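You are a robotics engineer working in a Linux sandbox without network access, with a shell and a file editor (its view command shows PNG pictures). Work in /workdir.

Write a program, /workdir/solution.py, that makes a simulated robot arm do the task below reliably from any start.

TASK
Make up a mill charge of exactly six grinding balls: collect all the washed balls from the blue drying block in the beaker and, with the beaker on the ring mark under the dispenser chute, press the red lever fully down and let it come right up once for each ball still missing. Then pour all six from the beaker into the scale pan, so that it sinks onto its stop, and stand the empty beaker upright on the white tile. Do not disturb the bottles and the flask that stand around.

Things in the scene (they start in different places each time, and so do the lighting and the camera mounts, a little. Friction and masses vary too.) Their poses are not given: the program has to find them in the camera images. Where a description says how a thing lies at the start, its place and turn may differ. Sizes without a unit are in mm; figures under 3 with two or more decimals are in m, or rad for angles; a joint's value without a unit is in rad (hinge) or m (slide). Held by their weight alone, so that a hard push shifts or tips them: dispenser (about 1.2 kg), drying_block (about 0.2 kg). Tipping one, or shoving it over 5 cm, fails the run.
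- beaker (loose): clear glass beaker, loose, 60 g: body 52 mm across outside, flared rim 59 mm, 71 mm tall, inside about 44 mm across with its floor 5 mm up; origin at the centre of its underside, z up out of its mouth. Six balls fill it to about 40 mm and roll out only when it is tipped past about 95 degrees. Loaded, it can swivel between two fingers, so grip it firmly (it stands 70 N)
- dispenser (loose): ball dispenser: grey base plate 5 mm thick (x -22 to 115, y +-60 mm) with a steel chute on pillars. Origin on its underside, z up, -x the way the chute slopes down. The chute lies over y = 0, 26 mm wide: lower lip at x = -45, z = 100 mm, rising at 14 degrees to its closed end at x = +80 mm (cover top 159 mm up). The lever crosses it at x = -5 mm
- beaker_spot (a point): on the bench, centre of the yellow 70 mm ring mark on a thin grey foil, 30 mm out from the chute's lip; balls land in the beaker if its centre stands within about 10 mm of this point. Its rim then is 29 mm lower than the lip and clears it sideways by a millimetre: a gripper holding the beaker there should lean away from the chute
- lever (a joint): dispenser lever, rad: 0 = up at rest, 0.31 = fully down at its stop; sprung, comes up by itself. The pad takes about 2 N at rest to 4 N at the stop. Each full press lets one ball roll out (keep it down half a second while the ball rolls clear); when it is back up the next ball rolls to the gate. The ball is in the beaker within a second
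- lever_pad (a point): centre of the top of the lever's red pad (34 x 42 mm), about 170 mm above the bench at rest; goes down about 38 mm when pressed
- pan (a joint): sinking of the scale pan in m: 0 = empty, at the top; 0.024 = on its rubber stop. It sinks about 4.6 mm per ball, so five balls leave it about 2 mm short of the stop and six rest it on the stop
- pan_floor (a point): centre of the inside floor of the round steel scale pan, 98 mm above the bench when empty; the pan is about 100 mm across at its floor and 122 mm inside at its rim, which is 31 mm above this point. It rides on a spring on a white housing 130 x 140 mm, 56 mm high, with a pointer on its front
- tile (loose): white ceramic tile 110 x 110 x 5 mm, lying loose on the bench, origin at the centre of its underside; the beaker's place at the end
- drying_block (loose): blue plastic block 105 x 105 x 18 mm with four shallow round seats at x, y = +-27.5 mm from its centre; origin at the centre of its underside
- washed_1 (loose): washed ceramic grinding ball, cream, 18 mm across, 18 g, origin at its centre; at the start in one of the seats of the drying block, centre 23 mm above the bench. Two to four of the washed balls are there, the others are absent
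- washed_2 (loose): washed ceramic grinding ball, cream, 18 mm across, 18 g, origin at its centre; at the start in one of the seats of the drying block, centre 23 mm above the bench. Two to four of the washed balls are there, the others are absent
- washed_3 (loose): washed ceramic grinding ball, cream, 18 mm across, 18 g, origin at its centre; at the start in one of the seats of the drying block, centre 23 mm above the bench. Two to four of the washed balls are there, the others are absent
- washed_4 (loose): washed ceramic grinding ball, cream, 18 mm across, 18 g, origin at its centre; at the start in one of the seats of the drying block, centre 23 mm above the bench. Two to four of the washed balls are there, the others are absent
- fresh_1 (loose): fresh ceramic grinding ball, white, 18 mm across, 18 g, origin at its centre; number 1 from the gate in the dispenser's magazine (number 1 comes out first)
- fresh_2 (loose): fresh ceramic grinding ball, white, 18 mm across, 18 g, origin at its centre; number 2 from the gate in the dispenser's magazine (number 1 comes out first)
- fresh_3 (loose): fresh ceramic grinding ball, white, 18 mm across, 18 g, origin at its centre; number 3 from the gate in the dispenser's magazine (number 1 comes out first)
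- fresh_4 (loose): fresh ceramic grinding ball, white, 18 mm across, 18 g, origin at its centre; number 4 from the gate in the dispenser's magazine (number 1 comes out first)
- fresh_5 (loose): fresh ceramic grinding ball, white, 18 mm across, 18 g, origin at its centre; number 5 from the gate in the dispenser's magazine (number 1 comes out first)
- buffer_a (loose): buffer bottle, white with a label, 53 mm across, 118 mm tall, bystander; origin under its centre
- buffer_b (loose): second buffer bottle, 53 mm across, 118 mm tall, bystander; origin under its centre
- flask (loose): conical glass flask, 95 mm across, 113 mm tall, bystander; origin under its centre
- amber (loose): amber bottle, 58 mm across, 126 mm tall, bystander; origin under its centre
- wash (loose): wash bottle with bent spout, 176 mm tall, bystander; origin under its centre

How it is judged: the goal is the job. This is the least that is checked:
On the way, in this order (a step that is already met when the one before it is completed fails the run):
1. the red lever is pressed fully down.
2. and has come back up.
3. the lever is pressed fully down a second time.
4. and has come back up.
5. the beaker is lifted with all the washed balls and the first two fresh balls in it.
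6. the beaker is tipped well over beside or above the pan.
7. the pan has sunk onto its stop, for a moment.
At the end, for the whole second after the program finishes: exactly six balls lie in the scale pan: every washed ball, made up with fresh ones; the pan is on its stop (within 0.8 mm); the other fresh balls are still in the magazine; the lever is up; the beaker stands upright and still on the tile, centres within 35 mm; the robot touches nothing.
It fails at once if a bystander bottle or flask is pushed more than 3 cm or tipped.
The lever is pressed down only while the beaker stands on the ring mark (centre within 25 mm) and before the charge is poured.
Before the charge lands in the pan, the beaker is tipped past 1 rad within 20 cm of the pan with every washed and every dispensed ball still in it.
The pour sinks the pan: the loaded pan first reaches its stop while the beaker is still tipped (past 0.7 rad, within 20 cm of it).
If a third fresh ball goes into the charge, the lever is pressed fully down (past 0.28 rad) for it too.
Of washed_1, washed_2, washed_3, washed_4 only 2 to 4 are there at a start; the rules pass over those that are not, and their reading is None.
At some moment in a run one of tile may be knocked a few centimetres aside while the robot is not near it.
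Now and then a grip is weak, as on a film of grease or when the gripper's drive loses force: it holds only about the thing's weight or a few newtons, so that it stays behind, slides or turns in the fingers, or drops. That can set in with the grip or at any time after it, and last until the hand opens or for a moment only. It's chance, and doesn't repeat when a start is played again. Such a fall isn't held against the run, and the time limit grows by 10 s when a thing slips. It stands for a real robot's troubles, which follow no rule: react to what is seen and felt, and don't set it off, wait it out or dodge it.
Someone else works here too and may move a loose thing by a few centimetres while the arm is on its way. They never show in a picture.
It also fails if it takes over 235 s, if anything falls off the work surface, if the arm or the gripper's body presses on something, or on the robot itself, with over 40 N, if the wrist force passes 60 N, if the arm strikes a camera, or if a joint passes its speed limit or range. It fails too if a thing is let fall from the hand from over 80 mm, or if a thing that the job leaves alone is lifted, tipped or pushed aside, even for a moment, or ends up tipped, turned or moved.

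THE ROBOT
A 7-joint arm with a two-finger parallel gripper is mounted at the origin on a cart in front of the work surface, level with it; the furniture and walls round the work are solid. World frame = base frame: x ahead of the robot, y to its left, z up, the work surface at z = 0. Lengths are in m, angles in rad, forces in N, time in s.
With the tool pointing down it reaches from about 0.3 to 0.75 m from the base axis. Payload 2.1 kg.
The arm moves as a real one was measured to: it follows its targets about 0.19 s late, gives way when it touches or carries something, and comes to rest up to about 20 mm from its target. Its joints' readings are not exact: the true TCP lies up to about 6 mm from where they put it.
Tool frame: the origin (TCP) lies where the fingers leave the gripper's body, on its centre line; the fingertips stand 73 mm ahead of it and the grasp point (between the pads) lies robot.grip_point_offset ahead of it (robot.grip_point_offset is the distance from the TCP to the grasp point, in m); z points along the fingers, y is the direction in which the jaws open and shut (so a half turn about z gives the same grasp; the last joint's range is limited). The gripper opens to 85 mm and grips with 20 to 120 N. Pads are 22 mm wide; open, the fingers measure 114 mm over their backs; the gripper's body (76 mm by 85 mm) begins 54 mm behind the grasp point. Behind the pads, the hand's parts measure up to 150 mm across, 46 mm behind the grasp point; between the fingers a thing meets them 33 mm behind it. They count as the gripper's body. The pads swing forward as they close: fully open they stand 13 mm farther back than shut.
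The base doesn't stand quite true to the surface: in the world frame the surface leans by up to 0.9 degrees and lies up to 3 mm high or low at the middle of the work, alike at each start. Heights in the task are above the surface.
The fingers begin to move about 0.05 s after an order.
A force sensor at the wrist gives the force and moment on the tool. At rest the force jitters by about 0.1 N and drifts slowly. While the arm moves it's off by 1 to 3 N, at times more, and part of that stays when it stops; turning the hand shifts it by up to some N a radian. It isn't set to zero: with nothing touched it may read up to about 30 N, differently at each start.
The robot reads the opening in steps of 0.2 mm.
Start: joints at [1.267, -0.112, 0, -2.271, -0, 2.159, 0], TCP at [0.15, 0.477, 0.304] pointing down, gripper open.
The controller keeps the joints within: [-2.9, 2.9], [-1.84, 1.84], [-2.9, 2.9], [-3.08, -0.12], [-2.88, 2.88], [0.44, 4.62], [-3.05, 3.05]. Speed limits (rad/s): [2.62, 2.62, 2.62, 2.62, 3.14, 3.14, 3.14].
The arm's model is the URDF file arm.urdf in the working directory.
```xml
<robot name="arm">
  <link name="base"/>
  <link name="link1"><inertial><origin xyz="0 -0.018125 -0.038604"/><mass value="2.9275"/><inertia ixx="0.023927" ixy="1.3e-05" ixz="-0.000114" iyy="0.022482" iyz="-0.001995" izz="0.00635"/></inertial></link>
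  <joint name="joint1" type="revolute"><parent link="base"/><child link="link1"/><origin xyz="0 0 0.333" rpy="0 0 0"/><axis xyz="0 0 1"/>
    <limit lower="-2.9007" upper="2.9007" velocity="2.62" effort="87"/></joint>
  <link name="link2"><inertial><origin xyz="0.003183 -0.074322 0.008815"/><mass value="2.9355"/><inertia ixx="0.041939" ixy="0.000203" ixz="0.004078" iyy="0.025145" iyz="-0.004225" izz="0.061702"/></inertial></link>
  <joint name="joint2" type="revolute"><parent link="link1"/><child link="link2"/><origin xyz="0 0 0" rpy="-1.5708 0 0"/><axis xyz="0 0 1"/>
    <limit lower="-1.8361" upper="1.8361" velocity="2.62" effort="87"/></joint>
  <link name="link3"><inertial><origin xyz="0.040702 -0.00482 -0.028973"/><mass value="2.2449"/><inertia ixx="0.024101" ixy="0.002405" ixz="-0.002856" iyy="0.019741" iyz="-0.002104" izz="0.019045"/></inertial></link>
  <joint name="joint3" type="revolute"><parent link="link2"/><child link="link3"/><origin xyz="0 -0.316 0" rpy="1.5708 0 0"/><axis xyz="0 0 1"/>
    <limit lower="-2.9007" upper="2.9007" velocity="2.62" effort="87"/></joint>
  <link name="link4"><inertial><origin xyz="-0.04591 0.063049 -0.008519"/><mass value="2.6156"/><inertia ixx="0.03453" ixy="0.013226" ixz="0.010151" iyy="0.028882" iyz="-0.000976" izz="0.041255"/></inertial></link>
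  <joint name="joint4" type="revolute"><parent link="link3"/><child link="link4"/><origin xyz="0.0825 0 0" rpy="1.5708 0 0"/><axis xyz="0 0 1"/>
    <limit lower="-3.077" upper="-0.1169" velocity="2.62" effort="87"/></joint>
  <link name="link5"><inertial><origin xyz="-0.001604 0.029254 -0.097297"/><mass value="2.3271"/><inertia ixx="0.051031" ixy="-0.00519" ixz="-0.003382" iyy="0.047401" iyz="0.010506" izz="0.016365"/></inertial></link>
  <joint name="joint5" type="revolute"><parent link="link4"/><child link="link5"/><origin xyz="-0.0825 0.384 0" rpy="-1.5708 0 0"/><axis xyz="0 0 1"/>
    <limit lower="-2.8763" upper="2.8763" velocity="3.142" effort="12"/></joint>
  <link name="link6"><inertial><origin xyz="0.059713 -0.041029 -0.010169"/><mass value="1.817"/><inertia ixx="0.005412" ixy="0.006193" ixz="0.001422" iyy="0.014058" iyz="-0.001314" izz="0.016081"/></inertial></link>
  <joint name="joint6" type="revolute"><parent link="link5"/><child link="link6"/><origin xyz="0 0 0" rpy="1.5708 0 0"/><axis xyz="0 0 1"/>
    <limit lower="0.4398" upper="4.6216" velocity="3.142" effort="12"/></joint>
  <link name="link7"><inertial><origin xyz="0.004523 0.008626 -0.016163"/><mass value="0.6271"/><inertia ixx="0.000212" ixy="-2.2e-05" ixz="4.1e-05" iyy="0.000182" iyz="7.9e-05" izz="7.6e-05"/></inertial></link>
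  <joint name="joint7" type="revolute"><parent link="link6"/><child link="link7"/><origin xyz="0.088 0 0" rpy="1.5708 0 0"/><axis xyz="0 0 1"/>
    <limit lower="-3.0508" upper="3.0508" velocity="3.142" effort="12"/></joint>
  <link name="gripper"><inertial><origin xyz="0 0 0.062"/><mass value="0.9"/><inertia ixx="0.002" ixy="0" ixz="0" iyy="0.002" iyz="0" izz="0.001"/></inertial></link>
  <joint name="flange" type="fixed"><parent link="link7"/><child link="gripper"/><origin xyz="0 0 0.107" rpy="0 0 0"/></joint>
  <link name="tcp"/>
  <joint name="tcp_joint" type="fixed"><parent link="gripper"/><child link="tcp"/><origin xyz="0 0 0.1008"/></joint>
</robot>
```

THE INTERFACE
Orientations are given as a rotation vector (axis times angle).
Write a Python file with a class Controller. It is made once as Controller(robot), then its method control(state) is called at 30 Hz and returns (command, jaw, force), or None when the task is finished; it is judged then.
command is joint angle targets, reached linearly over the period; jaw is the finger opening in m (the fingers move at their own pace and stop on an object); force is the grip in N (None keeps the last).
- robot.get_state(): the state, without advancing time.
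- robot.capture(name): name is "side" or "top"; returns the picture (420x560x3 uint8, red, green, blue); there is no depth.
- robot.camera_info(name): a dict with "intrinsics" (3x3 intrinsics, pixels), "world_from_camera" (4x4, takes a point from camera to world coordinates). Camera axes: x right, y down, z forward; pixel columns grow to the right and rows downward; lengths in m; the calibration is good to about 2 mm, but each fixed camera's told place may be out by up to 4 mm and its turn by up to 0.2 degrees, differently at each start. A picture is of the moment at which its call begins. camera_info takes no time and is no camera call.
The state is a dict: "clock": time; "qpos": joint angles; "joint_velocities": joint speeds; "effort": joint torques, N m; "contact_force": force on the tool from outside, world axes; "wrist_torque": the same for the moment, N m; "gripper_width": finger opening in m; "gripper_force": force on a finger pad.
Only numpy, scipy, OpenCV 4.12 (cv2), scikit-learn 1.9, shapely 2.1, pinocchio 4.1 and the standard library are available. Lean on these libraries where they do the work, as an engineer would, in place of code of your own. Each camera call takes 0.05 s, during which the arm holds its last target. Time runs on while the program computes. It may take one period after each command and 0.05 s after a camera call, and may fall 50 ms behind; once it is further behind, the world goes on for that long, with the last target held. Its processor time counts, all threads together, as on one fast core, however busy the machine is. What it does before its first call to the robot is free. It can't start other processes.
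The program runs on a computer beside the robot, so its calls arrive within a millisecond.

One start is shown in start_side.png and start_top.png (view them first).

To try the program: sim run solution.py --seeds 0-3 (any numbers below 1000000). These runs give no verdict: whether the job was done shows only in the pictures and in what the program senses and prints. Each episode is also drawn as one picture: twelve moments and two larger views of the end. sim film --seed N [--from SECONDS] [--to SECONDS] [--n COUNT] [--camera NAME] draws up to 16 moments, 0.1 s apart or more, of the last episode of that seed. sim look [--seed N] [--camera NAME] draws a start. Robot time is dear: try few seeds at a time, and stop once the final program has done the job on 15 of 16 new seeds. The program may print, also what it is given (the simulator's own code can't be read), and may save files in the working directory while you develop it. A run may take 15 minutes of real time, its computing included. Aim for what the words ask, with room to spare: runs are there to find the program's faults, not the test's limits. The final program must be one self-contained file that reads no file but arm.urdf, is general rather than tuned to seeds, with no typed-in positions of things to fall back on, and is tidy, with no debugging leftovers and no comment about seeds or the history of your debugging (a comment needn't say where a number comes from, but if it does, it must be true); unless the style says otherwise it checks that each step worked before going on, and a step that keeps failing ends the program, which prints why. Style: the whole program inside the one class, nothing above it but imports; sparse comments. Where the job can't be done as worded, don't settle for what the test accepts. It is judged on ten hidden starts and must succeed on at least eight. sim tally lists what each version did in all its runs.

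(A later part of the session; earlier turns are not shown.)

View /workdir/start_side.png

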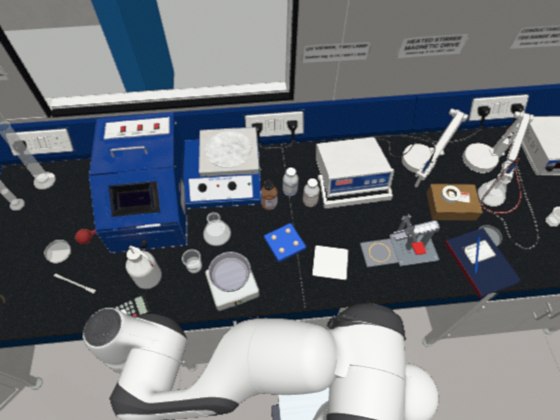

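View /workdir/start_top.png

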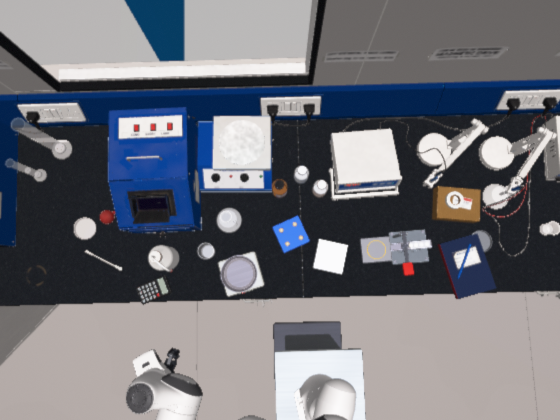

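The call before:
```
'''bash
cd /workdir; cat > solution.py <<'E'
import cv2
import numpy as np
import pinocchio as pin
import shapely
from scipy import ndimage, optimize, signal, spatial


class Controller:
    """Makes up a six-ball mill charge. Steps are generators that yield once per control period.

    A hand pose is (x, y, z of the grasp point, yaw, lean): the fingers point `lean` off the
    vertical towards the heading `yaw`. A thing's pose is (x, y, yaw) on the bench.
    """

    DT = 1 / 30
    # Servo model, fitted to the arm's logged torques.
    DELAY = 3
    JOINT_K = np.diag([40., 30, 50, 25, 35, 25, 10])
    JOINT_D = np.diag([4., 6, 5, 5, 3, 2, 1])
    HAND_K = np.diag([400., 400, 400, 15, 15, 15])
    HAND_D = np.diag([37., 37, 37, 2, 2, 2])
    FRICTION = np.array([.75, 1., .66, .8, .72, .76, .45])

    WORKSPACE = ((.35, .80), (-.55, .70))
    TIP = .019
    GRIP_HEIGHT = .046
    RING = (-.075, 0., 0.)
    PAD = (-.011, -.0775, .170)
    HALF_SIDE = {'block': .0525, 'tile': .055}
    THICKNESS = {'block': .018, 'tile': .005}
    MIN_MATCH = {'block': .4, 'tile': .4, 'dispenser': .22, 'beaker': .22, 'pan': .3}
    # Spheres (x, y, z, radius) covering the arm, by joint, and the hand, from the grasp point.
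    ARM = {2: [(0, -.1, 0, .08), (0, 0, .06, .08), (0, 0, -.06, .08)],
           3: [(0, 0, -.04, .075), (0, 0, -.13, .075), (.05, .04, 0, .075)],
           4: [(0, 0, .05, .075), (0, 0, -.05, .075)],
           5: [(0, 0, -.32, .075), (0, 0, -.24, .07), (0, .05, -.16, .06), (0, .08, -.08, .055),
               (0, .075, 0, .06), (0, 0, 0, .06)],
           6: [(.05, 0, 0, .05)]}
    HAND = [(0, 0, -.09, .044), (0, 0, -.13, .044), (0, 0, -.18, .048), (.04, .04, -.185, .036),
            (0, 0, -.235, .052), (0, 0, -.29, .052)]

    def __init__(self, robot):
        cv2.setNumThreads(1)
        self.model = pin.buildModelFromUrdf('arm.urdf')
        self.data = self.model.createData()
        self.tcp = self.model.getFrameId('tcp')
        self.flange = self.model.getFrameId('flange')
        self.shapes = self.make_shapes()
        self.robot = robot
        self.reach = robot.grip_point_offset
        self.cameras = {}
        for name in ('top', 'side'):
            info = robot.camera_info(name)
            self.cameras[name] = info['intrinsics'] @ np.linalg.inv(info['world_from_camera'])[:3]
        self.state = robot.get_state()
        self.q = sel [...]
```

View /workdir/z0.png

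View /workdir/z1.png

```text
0 1.1 0.0 block 0.62 tile 0.72 dispenser 0.66 beaker 0.66 pan 0.70 [] 3 [0.47 0.3 ] grasp [1.57 0.5 ] 0.017
1 0.8 0.0 block 0.62 tile 0.72 dispenser 0.68 beaker 0.63 pan 0.63 ['pan'] 4 [0.56 0.2 ] grasp [1.31 0.5 ] 0.029
2 0.8 0.0 block 0.61 tile 0.72 dispenser 0.63 beaker 0.66 pan 0.61 [] 4 [0.54 0.24] grasp [-0.26  0.5 ] 0.033
3 0.8 0.0 block 0.59 tile 0.68 dispenser 0.64 beaker 0.68 pan 0.65 [] 4 [0.44 0.29] grasp [1.31 0.5 ] 0.001
4 0.9 0.0 block 0.65 tile 0.71 dispenser 0.49 beaker 0.62 pan 0.50 ['pan'] 4 [0.53 0.19] grasp [ 2.09 -0.5 ] 0.010
5 1.0 0.0 block 0.65 tile 0.71 dispenser 0.59 beaker 0.68 pan 0.57 [] 3 [0.53 0.15] grasp [0.  0.5] 0.031
6 1.0 0.0 block 0.61 tile 0.70 dispenser 0.60 beaker 0.66 pan 0.60 [] 2 [0.56 0.21] grasp [1.83 0.5 ] -0.002
7 0.9 0.0 block 0.67 tile 0.72 dispenser 0.58 beaker 0.66 pan 0.55 [] 4 [0.6  0.13] grasp [1.57 0.5 ] 0.125
8 0.9 0.0 block 0.56 tile 0.70 dispenser 0.63 beaker 0.66 pan 0.66 [] 4 [0.45 0.16] grasp [ 1.31 -0.5 ] 0.041
9 0.9 0.0 block 0.61 tile 0.71 dispenser 0.56 beaker 0.60 pan 0.57 [] 3 [0.55 0.2 ] grasp [0.  0.5] 0.057
10 0.9 0.0 block 0.57 tile 0.69 dispenser 0.61 beaker 0.64 pan 0.57 [] 4 [0.47 0.23] grasp [1.57 0.5 ] 0.055
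11 1.0 0.0 block 0.64 tile 0.69 dispenser 0.62 beaker 0.64 pan 0.66 ['pan'] 2 [0.47 0.27] grasp [ 2.62 -0.5 ] 0.034
12 1.0 0.0 block 0.63 tile 0.72 dispenser 0.63 beaker 0.67 pan 0.56 [] 3 [0.56 0.28] grasp [ 2.36 -0.5 ] 0.030
13 1.0 0.0 block 0.64 tile 0.54 dispenser 0.61 beaker 0.62 pan 0.67 [] 3 [0.45 0.1 ] grasp [-0.26  0.5 ] 0.032
14 1.0 0.0 block 0.64 tile 0.70 dispenser 0.66 beaker 0.67 pan 0.63 [] 4 [0.43 0.26] grasp [1.57 0.5 ] 0.035
15 1.0 0.0 block 0.65 tile 0.71 dispenser 0.56 beaker 0.65 pan 0.59 [] 3 [0.57 0.16] grasp [1.57 0.5 ] 0.075
16 1.0 0.0 block 0.67 tile 0.73 dispenser 0.58 beaker 0.66 pan 0.67 [] 3 [0.43 0.28] grasp [-0.26  0.5 ] 0.002
17 1.0 0.0 block 0.64 tile 0.73 dispenser 0.65 beaker 0.61 pan 0.63 [] 4 [0.56 0.17] grasp [ 1.31 -0.5 ] 0.041
18 1.1 0.0 block 0.61 tile 0.71 dispenser 0.59 beaker 0.67 pan 0.48 [] 4 [0.61 0.23] grasp [ 2.62 -0.5 ] 0.030
19 1.0 0.0 block 0.57 tile 0.69 dispenser 0.59 beaker 0.61 pan 0.64 [] 3 [0.45 0.15] grasp [ 1.57 -0.5 ] 0.056
20 1.0 0.0 block 0.62 tile 0.71 dispenser 0.60 beaker 0.56 pan 0.38 [] 3 [0.44 0.23] grasp [0.  0.5] 0.002
21 1.0 0.0 block 0.65 tile 0.71 dispenser 0.43 beaker 0.62 pan 0.64 ['pan'] 2 [0.49 0.24] grasp [1.57 0.5 ] 0.043
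22 1.0 0.0 block 0.62 tile 0.70 dispenser 0.59 beaker 0.63 pan 0.47 [] 4 [0.59 0.3 ] grasp [0.  0.5] 0.052
23 1.0 0.0 block 0.60 tile 0.71 dispenser 0.59 beaker 0.65 pan 0.51 [] 4 [0.48 0.25] grasp [1.57 0.5 ] 0.026
24 0.9 0.0 block 0.67 tile 0.72 dispenser 0.37 beaker 0.67 pan 0.59 ['pan'] 2 [0.52 0.22] grasp [1.57 0.5 ] 0.054
25 1.0 0.0 block 0.60 tile 0.69 dispenser 0.57 beaker 0.63 pan 0.61 [] 2 [0.44 0.28] grasp [1.83 0.5 ] 0.013
26 1.0 0.0 block 0.61 tile 0.70 dispenser 0.59 beaker 0.60 pan 0.46 ['pan'] 2 [0.43 0.17] grasp [1.31 0.5 ] 0.025
27 0.9 0.0 block 0.65 tile 0.73 dispenser 0.62 beaker 0.62 pan 0.70 [] 2 [0.46 0.18] grasp [-1.05  0.5 ] 0.032
28 1.0 0.0 block 0.67 tile 0.74 dispenser 0.39 beaker 0.64 pan 0.69 [] 2 [0.49 0.2 ] grasp [1.57 0.5 ] 0.030
29 1.0 0.0 block 0.60 tile 0.71 dispenser 0.61 beaker 0.59 pan 0.57 [] 2 [0.55 0.13] grasp [1.83 0.5 ] 0.032
30 1.1 0.0 block 0.63 tile 0.73 dispenser 0.64 beaker 0.64 pan 0.50 [] 2 [0.62 0.15] grasp [1.57 0.5 ] 0.056
31 1.0 0.0 block 0.61 tile 0.73 dispenser 0.60 beaker 0.67 pan 0.66 [] 2 [0.48 0.23] grasp [1.57 0.5 ] 0.036
32 0.9 0.0 block 0.68 tile 0.70 dispenser 0.62 beaker 0.67 pan 0.52 ['pan'] 4 [0.45 0.17] grasp [1.57 0.5 ] 0.035
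33 0.9 0.0 block 0.65 tile 0.71 dispenser 0.63 beaker 0.62 pan 0.59 [] 4 [0.5  0.15] grasp [1.31 0.5 ] 0.010
34 0.9 0.0 block 0.63 tile 0.69 dispenser 0.59 beaker 0.64 pan 0.59 [] 2 [0.61 0.29] grasp [1.57 0.5 ] 0.033
35 0.9 0.0 block 0.63 tile 0.70 dispenser 0.61 beaker 0.61 pan 0.57 [] 2 [0.55 0.15] grasp [-0.26  0.5 ] 0.021
36 0.8 0.0 block 0.67 tile 0.71 dispenser 0.55 beaker 0.63 pan 0.55 [] 3 [0.62 0.15] grasp [ 2.09 -0.5 ] 0.043
37 0.7 0.0 block 0.65 tile 0.70 dispenser 0.57 beaker 0.66 pan 0.53 [] 3 [0.5  0.24] grasp [-0.52  0.5 ] 0.033
38 0.7 0.0 block 0.65 tile 0.62 dispenser 0.54 beaker 0.63 pan 0.60 [] 4 [0.55 0.24] grasp [ 2.09 -0.5 ] 0.035
39 0.8 0.0 block 0.64 tile 0.69 dispenser 0.59 beaker 0.64 pan 0.51 [] 4 [0.5 0.3] grasp [0.  0.5] -0.005
40 0.8 0.0 block 0.62 tile 0.72 dispenser 0.60 beaker 0.68 pan 0.64 [] 3 [0.47 0.24] grasp [1.57 0.5 ] 0.022
41 0.9 0.0 block 0.63 tile 0.68 dispenser 0.65 beaker 0.69 pan 0.69 [] 2 [0.47 0.27] grasp [0.  0.5] 0.027
42 0.9 0.0 block 0.63 tile 0.70 dispenser 0.60 beaker 0.65 pan 0.53 [] 3 [0.57 0.19] grasp [2.09 0.5 ] -0.000
43 0.8 0.0 block 0.59 tile 0.72 dispenser 0.62 beaker 0.60 pan 0.61 [] 3 [0.47 0.15] grasp [ 1.31 -0.5 ] 0.041
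44 0.9 0.0 block 0.62 tile 0.56 dispenser 0.62 beaker 0.65 pan 0.71 [] 2 [0.44 0.17] grasp [1.31 0.5 ] 0.030
45 0.8 0.0 block 0.57 tile 0.70 dispenser 0.65 beaker 0.65 pan 0.56 [] 4 [0.5  0.31] grasp [1.31 0.5 ] 0.010
46 0.9 0.0 block 0.65 tile 0.70 dispenser 0.56 beaker 0.67 pan 0.54 [] 3 [0.48 0.31] grasp [2.62 0.5 ] 0.019
47 1.1 0.0 block 0.63 tile 0.73 dispenser 0.59 beaker 0.65 pan 0.63 [] 4 [0.47 0.22] grasp [ 2.09 -0.5 ] 0.019
```

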